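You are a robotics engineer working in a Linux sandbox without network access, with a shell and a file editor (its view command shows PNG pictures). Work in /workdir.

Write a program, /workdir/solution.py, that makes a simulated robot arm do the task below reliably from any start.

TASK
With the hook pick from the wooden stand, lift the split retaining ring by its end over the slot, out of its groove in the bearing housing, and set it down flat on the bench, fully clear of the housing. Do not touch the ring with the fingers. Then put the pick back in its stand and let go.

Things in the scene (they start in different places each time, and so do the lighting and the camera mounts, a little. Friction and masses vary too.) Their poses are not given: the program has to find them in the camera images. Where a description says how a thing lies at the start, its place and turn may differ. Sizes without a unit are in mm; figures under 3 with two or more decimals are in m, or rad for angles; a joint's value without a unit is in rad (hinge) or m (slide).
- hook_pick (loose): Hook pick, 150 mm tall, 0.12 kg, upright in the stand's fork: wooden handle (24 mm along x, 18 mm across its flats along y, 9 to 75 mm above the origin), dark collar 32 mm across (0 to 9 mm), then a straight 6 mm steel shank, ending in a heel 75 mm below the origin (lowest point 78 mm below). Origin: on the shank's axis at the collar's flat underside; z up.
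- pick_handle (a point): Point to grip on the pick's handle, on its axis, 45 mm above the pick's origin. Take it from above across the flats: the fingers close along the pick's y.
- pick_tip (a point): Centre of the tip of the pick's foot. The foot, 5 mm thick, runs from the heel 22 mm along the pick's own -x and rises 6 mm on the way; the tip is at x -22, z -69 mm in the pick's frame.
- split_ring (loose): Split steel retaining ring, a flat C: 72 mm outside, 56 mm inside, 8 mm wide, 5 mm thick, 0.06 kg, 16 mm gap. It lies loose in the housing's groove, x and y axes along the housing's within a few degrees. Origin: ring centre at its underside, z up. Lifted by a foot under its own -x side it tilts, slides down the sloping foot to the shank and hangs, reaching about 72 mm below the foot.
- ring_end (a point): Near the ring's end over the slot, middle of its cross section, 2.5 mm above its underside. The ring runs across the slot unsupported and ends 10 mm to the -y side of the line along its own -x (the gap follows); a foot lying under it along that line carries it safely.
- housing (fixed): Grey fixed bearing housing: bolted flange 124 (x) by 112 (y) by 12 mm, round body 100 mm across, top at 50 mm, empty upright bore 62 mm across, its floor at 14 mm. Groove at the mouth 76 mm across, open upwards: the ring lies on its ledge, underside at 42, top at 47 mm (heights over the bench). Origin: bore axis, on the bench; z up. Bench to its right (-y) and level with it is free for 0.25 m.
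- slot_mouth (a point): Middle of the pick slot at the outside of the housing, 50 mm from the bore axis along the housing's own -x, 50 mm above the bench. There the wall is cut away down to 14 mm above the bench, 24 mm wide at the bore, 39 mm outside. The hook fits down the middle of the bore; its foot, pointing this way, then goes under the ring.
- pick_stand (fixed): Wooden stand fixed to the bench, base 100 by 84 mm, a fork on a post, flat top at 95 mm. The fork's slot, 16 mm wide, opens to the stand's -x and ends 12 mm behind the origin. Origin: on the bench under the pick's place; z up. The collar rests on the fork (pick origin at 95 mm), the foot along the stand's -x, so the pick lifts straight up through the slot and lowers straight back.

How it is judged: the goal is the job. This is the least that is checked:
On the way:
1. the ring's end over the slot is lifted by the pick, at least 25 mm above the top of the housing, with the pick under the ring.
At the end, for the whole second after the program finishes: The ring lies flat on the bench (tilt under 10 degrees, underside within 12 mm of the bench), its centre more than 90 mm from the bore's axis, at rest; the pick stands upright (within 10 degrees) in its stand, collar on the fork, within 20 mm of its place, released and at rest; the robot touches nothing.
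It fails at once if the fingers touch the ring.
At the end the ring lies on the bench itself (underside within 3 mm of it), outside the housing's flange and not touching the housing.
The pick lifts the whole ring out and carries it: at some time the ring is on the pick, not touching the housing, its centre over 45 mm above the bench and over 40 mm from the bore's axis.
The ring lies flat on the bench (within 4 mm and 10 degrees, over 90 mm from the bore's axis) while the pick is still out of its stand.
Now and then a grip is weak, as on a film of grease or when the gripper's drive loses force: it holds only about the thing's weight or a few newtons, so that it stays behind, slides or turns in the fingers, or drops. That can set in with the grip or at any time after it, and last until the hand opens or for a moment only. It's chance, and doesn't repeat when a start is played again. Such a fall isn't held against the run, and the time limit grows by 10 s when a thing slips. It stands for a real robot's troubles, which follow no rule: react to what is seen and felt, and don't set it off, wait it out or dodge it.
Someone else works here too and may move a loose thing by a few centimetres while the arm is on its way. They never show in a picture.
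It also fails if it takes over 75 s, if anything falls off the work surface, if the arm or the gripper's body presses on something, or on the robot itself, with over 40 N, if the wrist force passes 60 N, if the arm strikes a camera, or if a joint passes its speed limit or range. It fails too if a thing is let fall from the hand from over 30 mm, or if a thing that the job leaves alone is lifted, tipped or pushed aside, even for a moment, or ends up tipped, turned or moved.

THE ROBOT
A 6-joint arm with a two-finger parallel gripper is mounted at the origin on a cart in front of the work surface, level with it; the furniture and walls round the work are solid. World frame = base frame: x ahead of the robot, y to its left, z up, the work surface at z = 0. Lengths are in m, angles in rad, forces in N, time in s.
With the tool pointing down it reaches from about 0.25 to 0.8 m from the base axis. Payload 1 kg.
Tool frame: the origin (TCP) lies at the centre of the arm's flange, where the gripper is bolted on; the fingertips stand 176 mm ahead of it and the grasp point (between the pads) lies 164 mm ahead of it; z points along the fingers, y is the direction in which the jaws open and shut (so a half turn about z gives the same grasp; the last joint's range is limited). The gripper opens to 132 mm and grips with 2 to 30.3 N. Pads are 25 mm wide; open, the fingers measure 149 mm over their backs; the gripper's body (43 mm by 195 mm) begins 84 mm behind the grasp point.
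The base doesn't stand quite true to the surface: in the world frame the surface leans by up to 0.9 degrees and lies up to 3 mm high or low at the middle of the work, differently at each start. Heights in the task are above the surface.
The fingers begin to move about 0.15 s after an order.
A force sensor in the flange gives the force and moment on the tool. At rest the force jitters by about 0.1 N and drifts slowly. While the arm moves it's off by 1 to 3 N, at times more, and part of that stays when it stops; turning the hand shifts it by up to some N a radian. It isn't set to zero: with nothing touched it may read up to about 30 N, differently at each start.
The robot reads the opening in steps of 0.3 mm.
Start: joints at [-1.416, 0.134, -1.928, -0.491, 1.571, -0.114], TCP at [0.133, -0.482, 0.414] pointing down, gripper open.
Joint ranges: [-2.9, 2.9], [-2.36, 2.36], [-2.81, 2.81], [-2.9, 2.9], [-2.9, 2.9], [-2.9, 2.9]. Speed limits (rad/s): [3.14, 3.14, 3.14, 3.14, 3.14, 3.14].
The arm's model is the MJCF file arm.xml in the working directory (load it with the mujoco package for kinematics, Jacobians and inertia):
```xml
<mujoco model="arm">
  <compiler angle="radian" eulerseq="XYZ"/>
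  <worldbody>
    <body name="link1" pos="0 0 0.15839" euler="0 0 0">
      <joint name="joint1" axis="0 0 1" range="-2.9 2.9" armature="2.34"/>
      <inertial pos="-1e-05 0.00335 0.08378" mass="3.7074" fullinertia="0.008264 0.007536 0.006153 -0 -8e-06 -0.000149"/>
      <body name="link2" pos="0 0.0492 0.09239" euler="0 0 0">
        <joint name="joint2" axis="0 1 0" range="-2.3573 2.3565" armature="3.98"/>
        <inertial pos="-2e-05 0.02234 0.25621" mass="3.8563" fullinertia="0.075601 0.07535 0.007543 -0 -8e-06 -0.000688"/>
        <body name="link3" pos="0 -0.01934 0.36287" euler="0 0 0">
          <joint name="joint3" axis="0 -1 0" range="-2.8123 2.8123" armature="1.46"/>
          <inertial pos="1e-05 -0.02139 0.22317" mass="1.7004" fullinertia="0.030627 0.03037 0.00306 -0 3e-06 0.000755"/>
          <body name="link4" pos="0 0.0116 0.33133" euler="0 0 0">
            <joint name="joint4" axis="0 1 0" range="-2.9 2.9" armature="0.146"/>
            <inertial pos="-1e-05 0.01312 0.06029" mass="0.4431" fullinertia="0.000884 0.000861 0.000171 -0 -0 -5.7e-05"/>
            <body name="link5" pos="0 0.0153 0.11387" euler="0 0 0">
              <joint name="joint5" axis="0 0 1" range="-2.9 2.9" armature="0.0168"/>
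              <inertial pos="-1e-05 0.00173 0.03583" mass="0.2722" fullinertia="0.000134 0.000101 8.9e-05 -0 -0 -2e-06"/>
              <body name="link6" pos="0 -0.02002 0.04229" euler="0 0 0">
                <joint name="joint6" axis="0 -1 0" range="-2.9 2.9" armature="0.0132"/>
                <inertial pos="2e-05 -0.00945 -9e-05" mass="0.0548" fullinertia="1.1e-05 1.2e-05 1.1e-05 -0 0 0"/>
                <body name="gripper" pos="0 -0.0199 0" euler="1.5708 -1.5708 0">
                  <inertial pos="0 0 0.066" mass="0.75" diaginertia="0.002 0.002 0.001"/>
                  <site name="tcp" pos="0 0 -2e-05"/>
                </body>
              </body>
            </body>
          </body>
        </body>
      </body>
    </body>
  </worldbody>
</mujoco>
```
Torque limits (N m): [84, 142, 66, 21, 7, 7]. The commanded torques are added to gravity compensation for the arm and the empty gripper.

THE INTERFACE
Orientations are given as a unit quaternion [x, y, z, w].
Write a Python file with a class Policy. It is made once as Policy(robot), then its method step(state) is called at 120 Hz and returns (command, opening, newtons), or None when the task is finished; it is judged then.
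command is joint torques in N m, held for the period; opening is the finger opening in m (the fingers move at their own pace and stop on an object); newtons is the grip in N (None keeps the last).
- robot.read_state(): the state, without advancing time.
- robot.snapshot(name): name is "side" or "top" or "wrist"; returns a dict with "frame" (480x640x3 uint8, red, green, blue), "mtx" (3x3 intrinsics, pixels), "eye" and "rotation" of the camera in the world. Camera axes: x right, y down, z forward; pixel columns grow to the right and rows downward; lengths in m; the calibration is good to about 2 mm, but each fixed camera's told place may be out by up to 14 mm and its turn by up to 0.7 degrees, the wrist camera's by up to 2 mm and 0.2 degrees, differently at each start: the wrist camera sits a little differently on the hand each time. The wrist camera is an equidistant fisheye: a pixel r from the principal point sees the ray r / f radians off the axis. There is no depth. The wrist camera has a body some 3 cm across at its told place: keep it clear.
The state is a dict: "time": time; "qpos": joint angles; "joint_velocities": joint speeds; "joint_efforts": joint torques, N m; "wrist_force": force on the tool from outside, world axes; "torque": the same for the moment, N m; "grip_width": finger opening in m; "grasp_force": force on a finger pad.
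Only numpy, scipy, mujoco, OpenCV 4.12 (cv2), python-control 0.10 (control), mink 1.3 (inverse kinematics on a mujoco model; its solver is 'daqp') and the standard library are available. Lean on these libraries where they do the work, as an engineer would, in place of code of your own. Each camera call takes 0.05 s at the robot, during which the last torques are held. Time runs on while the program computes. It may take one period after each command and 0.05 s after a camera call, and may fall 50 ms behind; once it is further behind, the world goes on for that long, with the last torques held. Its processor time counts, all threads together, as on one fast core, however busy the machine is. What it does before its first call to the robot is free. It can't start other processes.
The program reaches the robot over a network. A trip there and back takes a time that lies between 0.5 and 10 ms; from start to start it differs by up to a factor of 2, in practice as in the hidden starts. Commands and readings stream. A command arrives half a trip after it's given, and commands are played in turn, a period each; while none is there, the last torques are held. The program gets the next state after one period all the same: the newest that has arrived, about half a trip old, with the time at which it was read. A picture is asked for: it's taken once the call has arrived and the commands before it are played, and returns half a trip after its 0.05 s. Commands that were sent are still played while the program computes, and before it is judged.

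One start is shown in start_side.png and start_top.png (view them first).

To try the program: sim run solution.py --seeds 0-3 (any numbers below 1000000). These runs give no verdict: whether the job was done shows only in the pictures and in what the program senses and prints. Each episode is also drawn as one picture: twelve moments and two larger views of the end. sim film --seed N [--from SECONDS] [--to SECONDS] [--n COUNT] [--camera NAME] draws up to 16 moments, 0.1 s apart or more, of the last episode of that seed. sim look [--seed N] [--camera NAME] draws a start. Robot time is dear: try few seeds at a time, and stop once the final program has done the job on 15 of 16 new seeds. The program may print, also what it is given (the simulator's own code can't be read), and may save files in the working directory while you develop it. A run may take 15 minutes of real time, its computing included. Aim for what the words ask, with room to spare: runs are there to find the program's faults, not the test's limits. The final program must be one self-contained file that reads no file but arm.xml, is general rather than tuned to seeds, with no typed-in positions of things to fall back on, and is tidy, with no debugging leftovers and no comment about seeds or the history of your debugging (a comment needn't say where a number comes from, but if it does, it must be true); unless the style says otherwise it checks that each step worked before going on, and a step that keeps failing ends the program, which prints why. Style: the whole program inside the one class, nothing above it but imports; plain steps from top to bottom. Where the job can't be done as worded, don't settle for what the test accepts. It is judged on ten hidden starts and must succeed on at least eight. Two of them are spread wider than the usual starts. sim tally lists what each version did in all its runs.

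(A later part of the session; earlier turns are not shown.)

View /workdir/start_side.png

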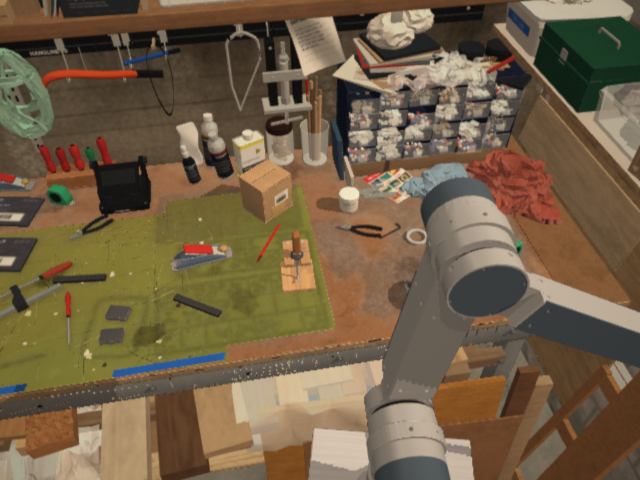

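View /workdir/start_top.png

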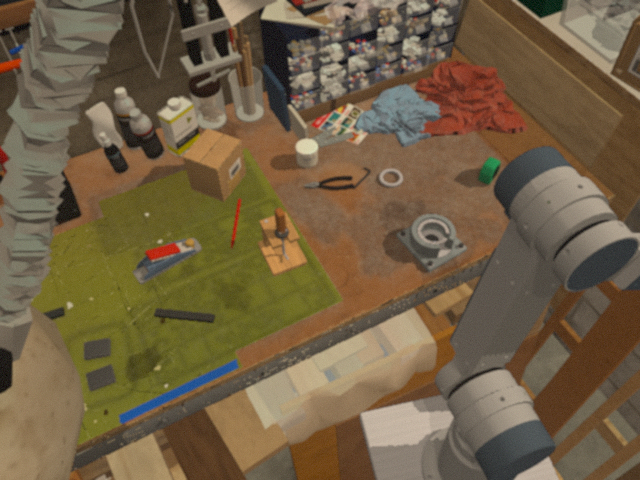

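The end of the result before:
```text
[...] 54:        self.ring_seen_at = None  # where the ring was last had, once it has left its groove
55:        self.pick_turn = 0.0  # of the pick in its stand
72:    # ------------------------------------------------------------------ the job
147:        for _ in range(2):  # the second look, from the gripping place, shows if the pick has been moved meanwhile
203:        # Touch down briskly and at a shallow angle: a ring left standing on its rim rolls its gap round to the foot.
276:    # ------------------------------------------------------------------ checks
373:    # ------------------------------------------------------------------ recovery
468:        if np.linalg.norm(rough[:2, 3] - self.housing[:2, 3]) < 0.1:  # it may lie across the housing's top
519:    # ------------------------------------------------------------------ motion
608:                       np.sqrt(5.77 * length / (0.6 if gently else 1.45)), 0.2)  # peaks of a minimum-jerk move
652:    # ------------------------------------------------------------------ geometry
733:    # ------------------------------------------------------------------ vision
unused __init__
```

```bash
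cd /workdir && md5sum solution.py && sim run solution.py --seeds 100-103
```

```text
d55728c26be533490586b456cc060df0  solution.py
seed 100: ran (35.58 s, 1.03 s of it while the program computed)
  peaks (forces smoothed over 0.04 s; joint_speed as a share of its limit): {'wrist_N': 3.17, 'joint_speed': 0.55}
  printed:
    Done: the ring lies on the bench and the pick is in its stand
seed 101: ran (36.18 s, 1.12 s of it while the program computed)
  peaks (forces smoothed over 0.04 s; joint_speed as a share of its limit): {'wrist_N': 3.84, 'joint_speed': 0.54}
  printed:
    Done: the ring lies on the bench and the pick is in its stand
seed 102: ran (39.58 s, 1.71 s of it while the program computed)
  peaks (forces smoothed over 0.04 s; joint_speed as a share of its limit): {'wrist_N': 3.41, 'joint_speed': 0.52}
  printed:
    The pick has shifted 10 mm in the fingers at 8.7 s
    Setback at 8.7 s: the grip is not sound
    The pick has shifted 4 mm in the fingers at 9.4 s
    Done: the ring lies on the bench and the pick is in its stand
seed 103: ran (33.17 s, 0.57 s of it while the program computed)
  peaks (forces smoothed over 0.04 s; joint_speed as a share of its limit): {'wrist_N': 3.73, 'joint_speed': 0.54}
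  printed:
    Done: the ring lies on the bench and the pick is in its stand
seed 100 drawn, picture: /workdir/pics/film_29_100.png
seed 101 drawn, picture: /workdir/pics/film_29_101.png
seed 102 drawn, picture: /workdir/pics/film_29_102.png
seed 103 drawn, picture: /workdir/pics/film_29_103.png
4 run
```

```bash
cd /workdir && cat > dev/ends.py <<'P'
import sys,glob,cv2,numpy as np,os
I=[]
for s in sys.argv[1:]:
    f=max(glob.glob(f'pics/film_*_{s}.png'),key=os.path.getmtime); im=cv2.imread(f)[675:].copy(); cv2.putText(im,s,(120,30),0,1,(0,255,255),2); I.append(im)
cv2.imwrite('m.png',np.vstack(I))
P
python dev/ends.py 100 101 102 103; sim tally | tail -3
```

View /workdir/m.png

```text
version 21, dev/faulty.py: 1 runs, on seeds 12; peak wrist force 4 N, highest fall 15 mm, largest shift of a thing to be left alone 0 mm
version 22, dev/faulty.py: 1 runs, on seeds 12; peak wrist force 4 N, highest fall 14 mm, largest shift of a thing to be left alone 0 mm
version 23, solution.py as it stands: 4 runs, on seeds 100-103; peak wrist force 4 N, highest fall 1 mm, largest shift of a thing to be left alone 0 mm
```

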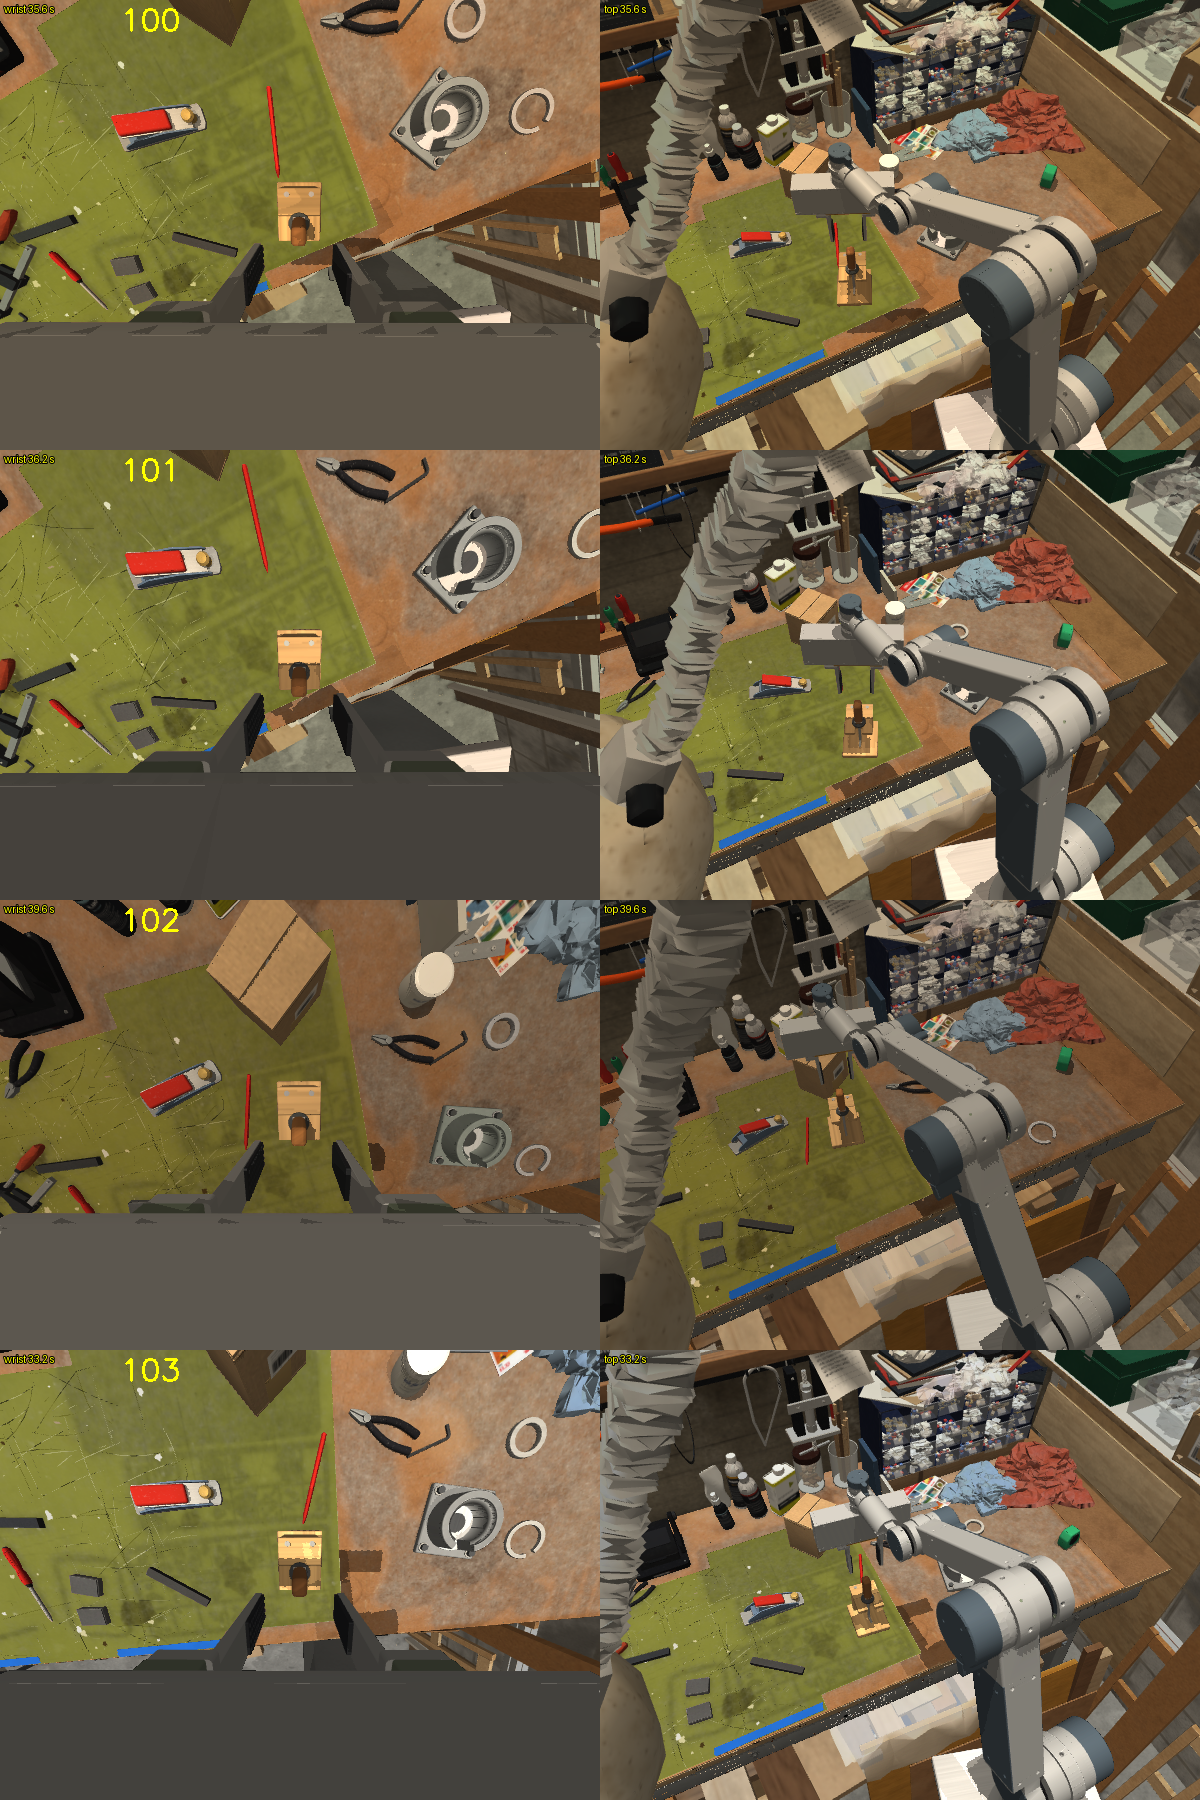

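```bash
cd /workdir && sim run solution.py --seeds 104-107 && python dev/ends.py 104 105 106 107; sim tally | tail -1
```

View /workdir/m.png

```text
seed 104: ran (34.74 s, 0.96 s of it while the program computed)
  peaks (forces smoothed over 0.04 s; joint_speed as a share of its limit): {'wrist_N': 3.52, 'joint_speed': 0.51}
  printed:
    Done: the ring lies on the bench and the pick is in its stand
seed 105: ran (36.18 s, 2.14 s of it while the program computed)
  peaks (forces smoothed over 0.04 s; joint_speed as a share of its limit): {'wrist_N': 3.33, 'joint_speed': 0.51}
  printed:
    The pick has shifted 3 mm in the fingers at 26.7 s
    The pick has shifted 3 mm in the fingers at 29.4 s
    Done: the ring lies on the bench and the pick is in its stand
seed 106: ran (34.71 s, 1.09 s of it while the program computed)
  peaks (forces smoothed over 0.04 s; joint_speed as a share of its limit): {'wrist_N': 3.48, 'joint_speed': 0.53}
  printed:
    Done: the ring lies on the bench and the pick is in its stand
seed 107: ran (34.84 s, 0.81 s of it while the program computed)
  peaks (forces smoothed over 0.04 s; joint_speed as a share of its limit): {'wrist_N': 3.59, 'joint_speed': 0.51}
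  printed:
    Done: the ring lies on the bench and the pick is in its stand
seed 104 drawn, picture: /workdir/pics/film_33_104.png
seed 105 drawn, picture: /workdir/pics/film_33_105.png
seed 106 drawn, picture: /workdir/pics/film_33_106.png
seed 107 drawn, picture: /workdir/pics/film_33_107.png
4 run
version 23, solution.py as it stands: 8 runs, on seeds 100-107; peak wrist force 4 N, highest fall 1 mm, largest shift of a thing to be left alone 0 mm
```

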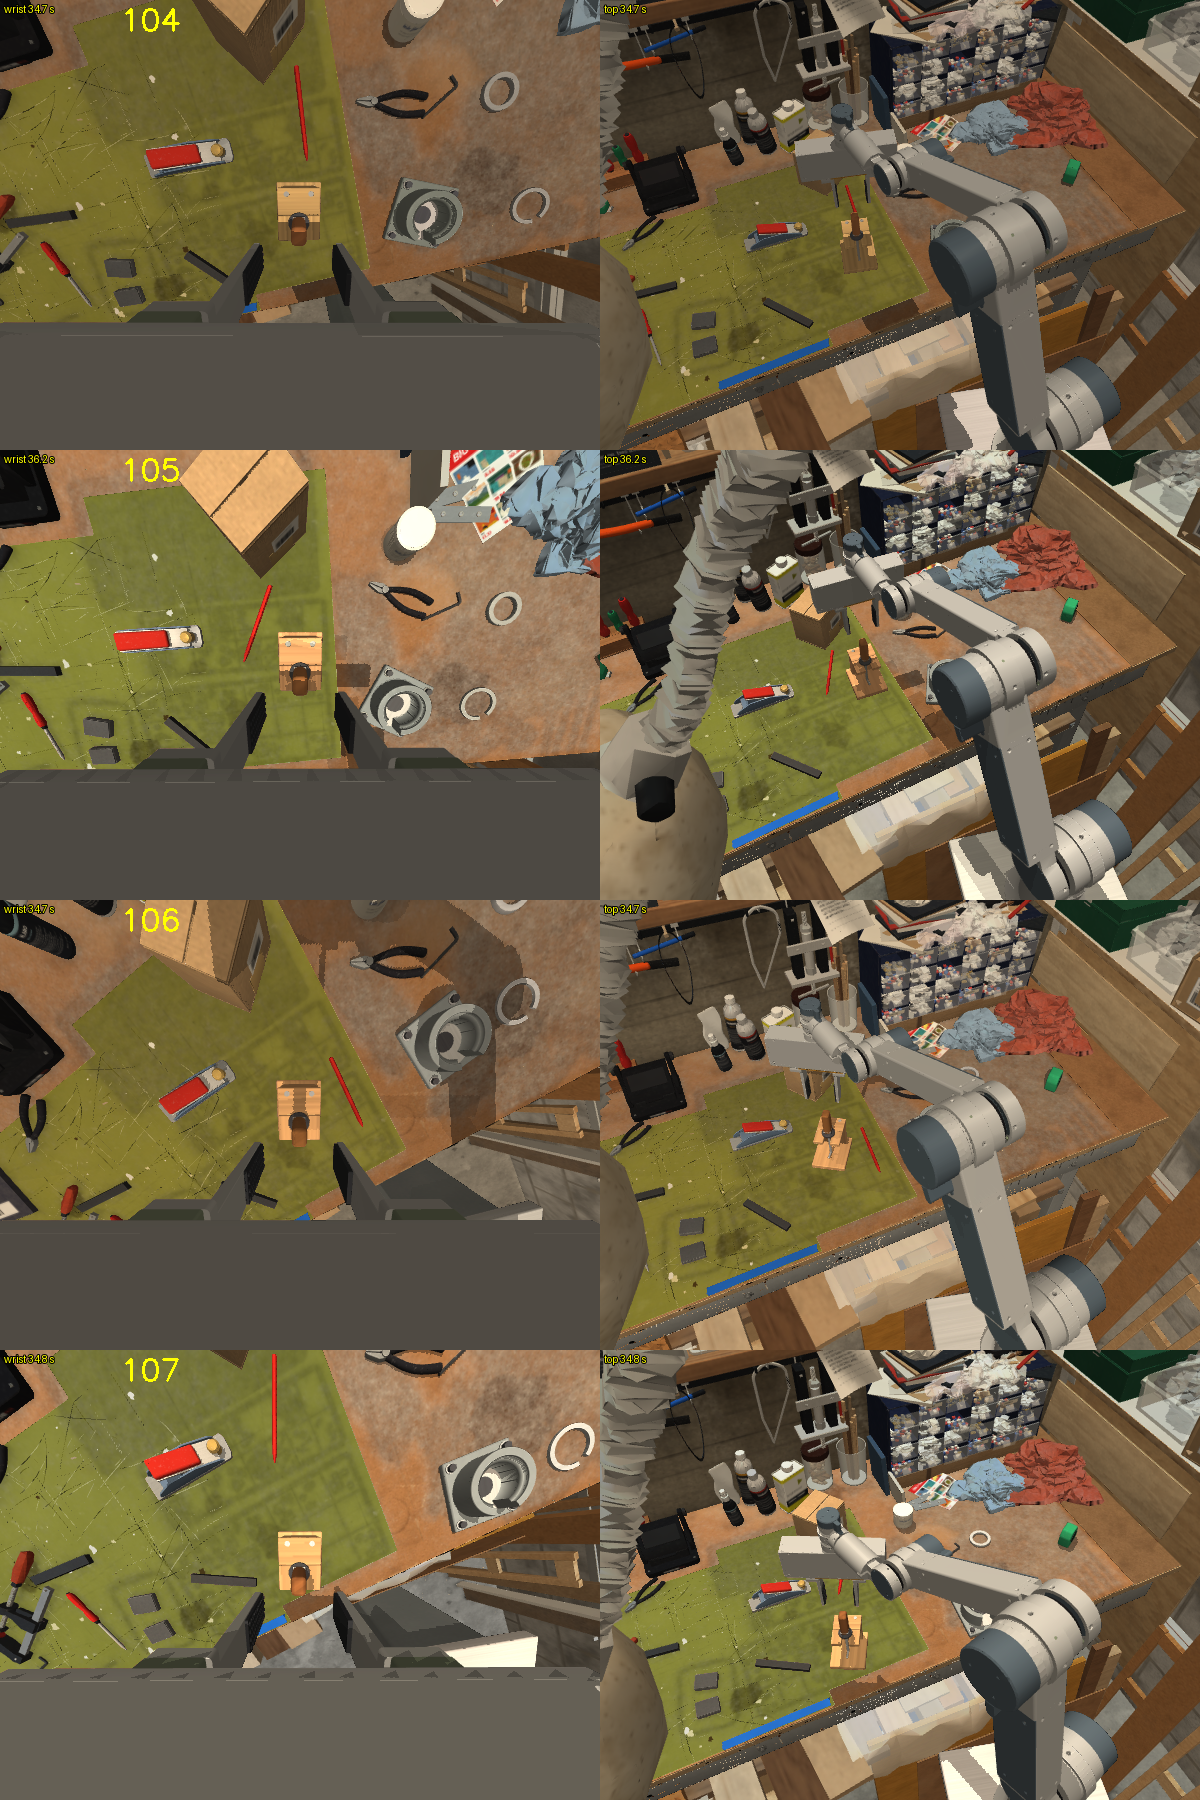

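```bash
cd /workdir && sim run solution.py --seeds 108-111 && python dev/ends.py 108 109 110 111; sim tally | tail -1
```

View /workdir/m.png

```text
seed 108: ran (35.77 s, 0.8 s of it while the program computed)
  peaks (forces smoothed over 0.04 s; joint_speed as a share of its limit): {'wrist_N': 4.01, 'joint_speed': 0.53}
  printed:
    Done: the ring lies on the bench and the pick is in its stand
seed 109: ran (39.93 s, 1.97 s of it while the program computed)
  peaks (forces smoothed over 0.04 s; joint_speed as a share of its limit): {'wrist_N': 3.69, 'joint_speed': 0.53}
  printed:
    The pick has shifted 9 mm in the fingers at 8.7 s
    Setback at 8.7 s: the grip is not sound
    Done: the ring lies on the bench and the pick is in its stand
seed 110: ran (35.75 s, 1.08 s of it while the program computed)
  peaks (forces smoothed over 0.04 s; joint_speed as a share of its limit): {'wrist_N': 3.74, 'joint_speed': 0.51}
  printed:
    Done: the ring lies on the bench and the pick is in its stand
seed 111: ran (2.04 s, 0.58 s of it while the program computed)
  peaks (forces smoothed over 0.04 s; joint_speed as a share of its limit): {'wrist_N': 0.06, 'joint_speed': 0.0}
  printed:
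    Giving up: there is no room for the ring beside the housing
seed 108 drawn, picture: /workdir/pics/film_37_108.png
seed 109 drawn, picture: /workdir/pics/film_37_109.png
seed 110 drawn, picture: /workdir/pics/film_37_110.png
seed 111 drawn, picture: /workdir/pics/film_37_111.png
4 run
version 23, solution.py as it stands: 12 runs, on seeds 100-111; peak wrist force 4 N, highest fall 1 mm, largest shift of a thing to be left alone 0 mm
```

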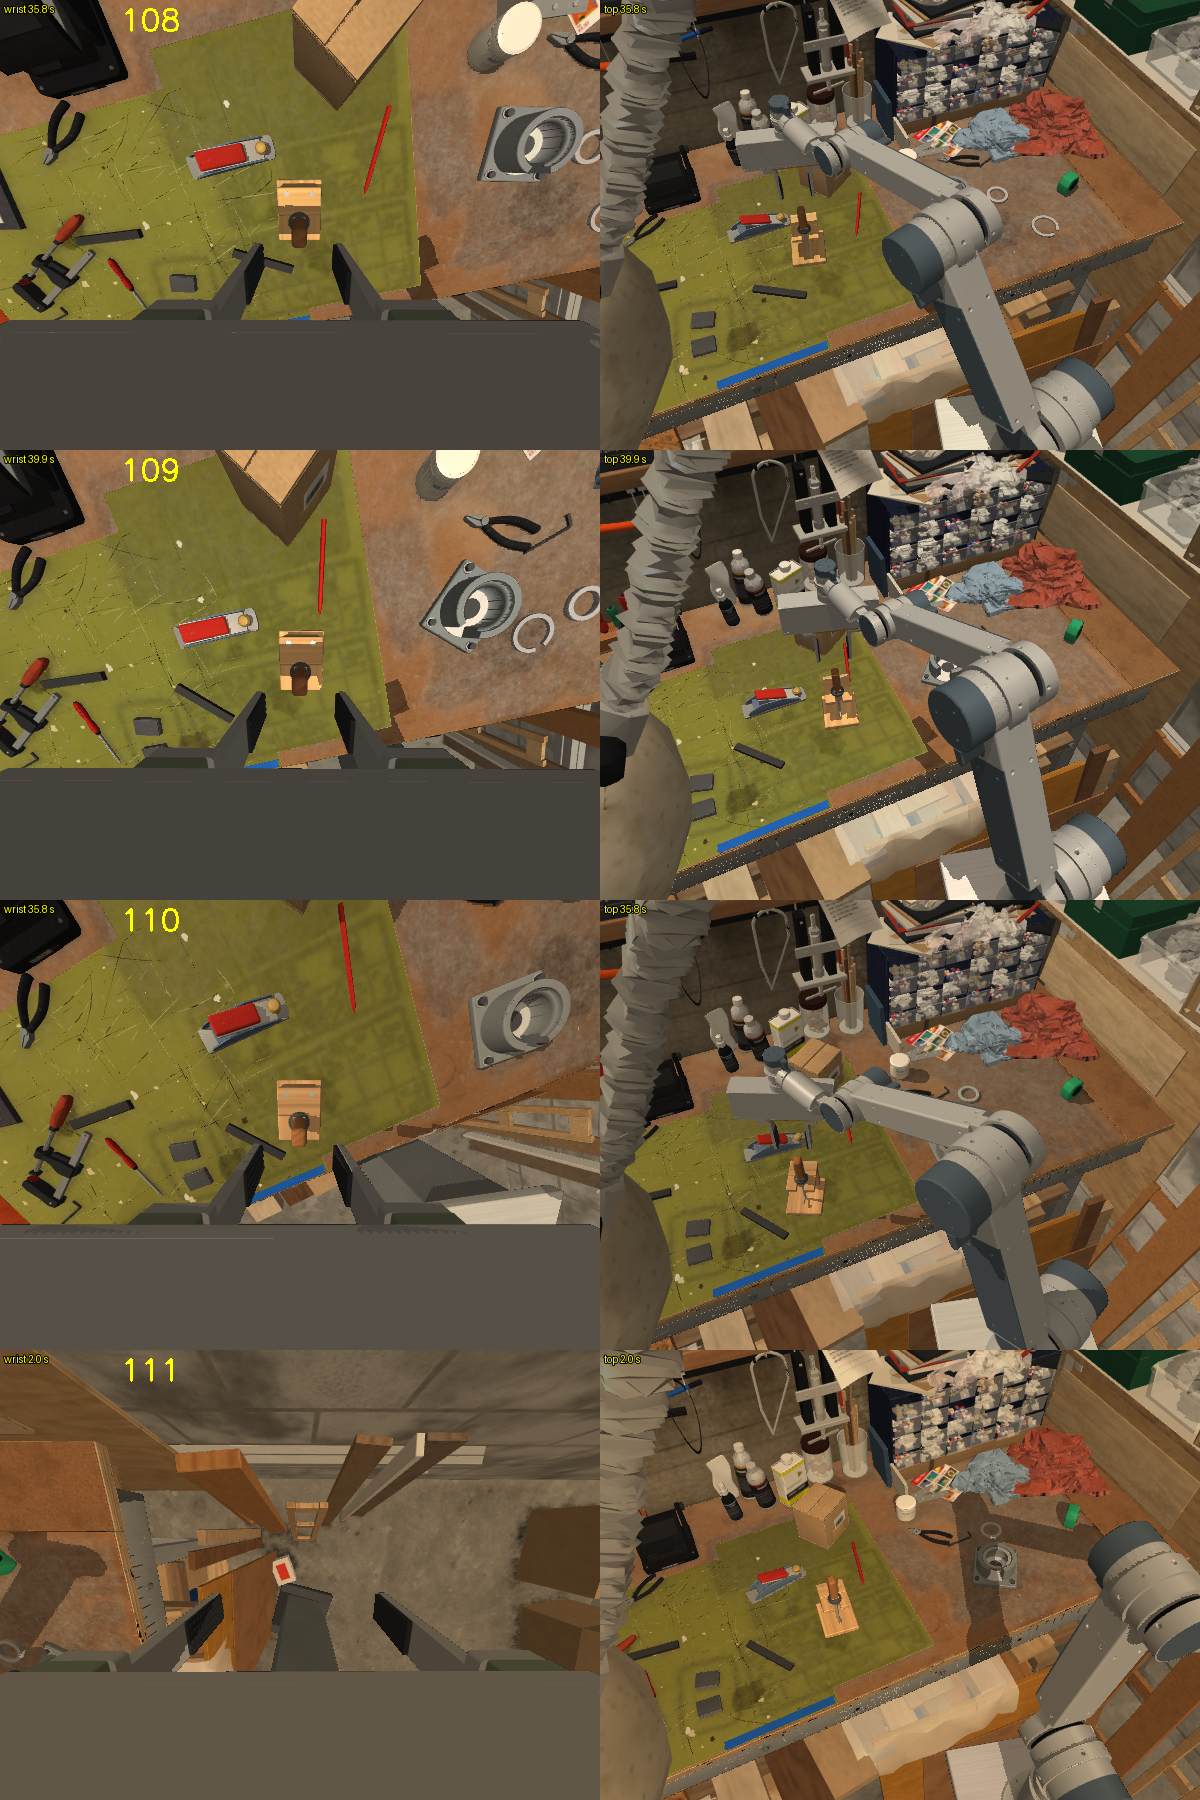

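```bash
cd /workdir && ls dev; grep -l "top_" dev/*.py dev/*.sh; sim look --help 2>&1 | head -20; sim film --seed 110 --from 22 --to 31 --n 8 --camera wrist
```

```text
edit.py
ends.py
fault.txt
faulty.py
fric.py
go.sh
gof.sh
head.txt
last.txt
ld.py
logged.py
logger.txt
mc.py
ortho.py
phys.py
phys2.py
phys3.py
probe.py
probe2.py
probe3.py
probe3.txt
rect.py
show.py
sol_before_final.py
sum.py
t1.py
t10.py
t11.py
t12.py
t13.py
t14.py
t15.py
t16.py
t17.py
t18.py
t19.py
t2.py
t3.py
t4.py
t5.py
t6.py
t7.py
t8.py
t9.py
util.py
vision.txt
vt.py
dev/ortho.py
dev/t1.py
dev/t17.py
dev/t3.py
usage: sim look [-h] [--seed SEED] [--camera CAMERA]

options:
  -h, --help       show this help message and exit
  --seed SEED
  --camera CAMERA
picture: /workdir/pics/part_5_110.png
```

View /workdir/pics/part_5_110.png

```bash
cd /workdir && cat dev/t3.py; echo ----; cat dev/ortho.py; echo ---; time sim look --seed 111 --camera top
```

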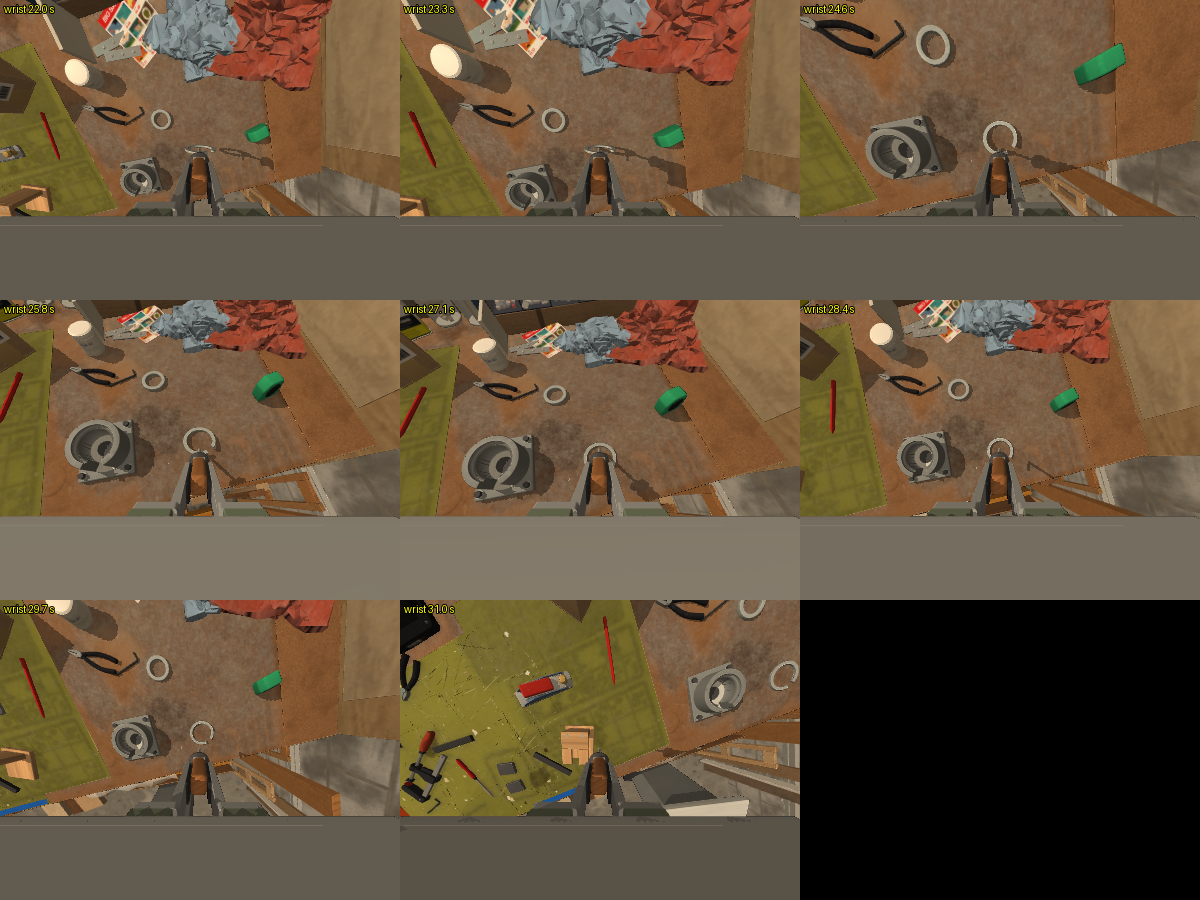

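```text
exec(open('dev/vt.py').read())
O=[]
for sd in range(24):
    w=view(pickle.load(open(f'looks/top_{sd}.pkl','rb'))); t=time.time()
    sh=v.grid(np.arange(-.26,.26,.006),np.arange(-.45,.45,.006))
    R=[]
    for part,y0,lim in ((v.housing_part,.15,84),(v.stand_part,.15,60)):
        f=v.search(w,part,[v.pose(.6,y0,0,a) for a in np.radians(np.arange(-lim,lim+1,12))],sh)
        g,s=v.refine([w],part,f,(0,1,5)); R.append((part,g)); print(fmt(g)[[0,1,3]],round(s,2),end=' ')
    H=R[0][1]
    # clutter
    m=v.grid(np.arange(-.2,.2,.002),np.arange(0,-.4,-.002))+H[:3,3]; u=v.project(w,m).reshape(200,200,2)
    T=v.sample(w.tensor,u); e=np.sqrt(T[...,0]+T[...,2])
    print(sd,round(time.time()-t,2))
    im=np.hstack([cv2.resize(draw(w,R[i:i+1],40,2),(160,160)) for i in (0,1)]+[cv2.resize(cv2.applyColorMap(np.uint8(np.clip(e/.1,0,1)*255)[::-1],cv2.COLORMAP_JET),(160,160))]); O.append(im)
tile(O,4,'m.png')
pics=pickle.load(open('data/probe2.pkl','rb'))[1]; PW=[p for p in pics if p['name']=='wrist'][1:]
fing=v.make_part([v.grid((-12.5,12.5),(s*9.3,s*26),(100,176)) for s in (-1,1)]+[v.grid((-21.5,21.5),(-97,97),(20,80))])
O=[]
for p in PW[8:]:
    w=view(p); w.blockers=[(fing,p['T'])]; flip=v.pose(roll=np.pi)
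    f=p['T']@v.pose(z=.206)@flip
    g,s=v.refine([w],v.pick_part,f,(0,1,2,4)); print(fmt(flip@np.linalg.inv(p['T'])@g),s); O.append(draw(w,[(v.pick_part,g)],100,3))
tile(O,3,'p.png')
----
import pickle,cv2,numpy as np
log,pics=pickle.load(open('data/probe0.pkl','rb'))
p=pics[0]; ref=p['frame'][...,::-1].copy()
sift=cv2.SIFT_create(3000); k0,d0=sift.detectAndCompute(ref,None)
def ortho(im):
    k,d=sift.detectAndCompute(im,None)
    m=[a for a,b in cv2.BFMatcher().knnMatch(d0,d,2) if a.distance<.7*b.distance]
    H,inl=cv2.findHomography(np.float32([k0[a.queryIdx].pt for a in m]),np.float32([k[a.trainIdx].pt for a in m]),cv2.RANSAC,2)
    X,Y=np.meshgrid(np.linspace(.9,.2,315),np.linspace(.55,-.5,473),indexing='ij')
    P=np.stack([X,Y,0*X],-1)-p['eye']; c=P@p['rotation']; u=c@p['mtx'].T; u=u@H.T; u=(u[...,:2]/u[...,2:]).astype('f4')
    o=cv2.remap(im,u[...,0],u[...,1],cv2.INTER_CUBIC)
    for x in np.arange(.2,.91,.1):
        for y in np.arange(-.5,.51,.1): cv2.circle(o,(int((.55-y)*450),int((.9-x)*450)),1,(255,255,0) if abs(y)>.01 else (0,0,255),-1)
    return o
O=[ortho(cv2.imread(f'looks/top_{s}.png')) for s in range(24)]
cv2.imwrite('m.png',np.vstack([np.hstack(O[i:i+4]) for i in range(0,24,4)]))
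---
picture: /workdir/pics/look_33.png

real	0m1.183s
user	0m0.025s
sys	0m0.004s
```

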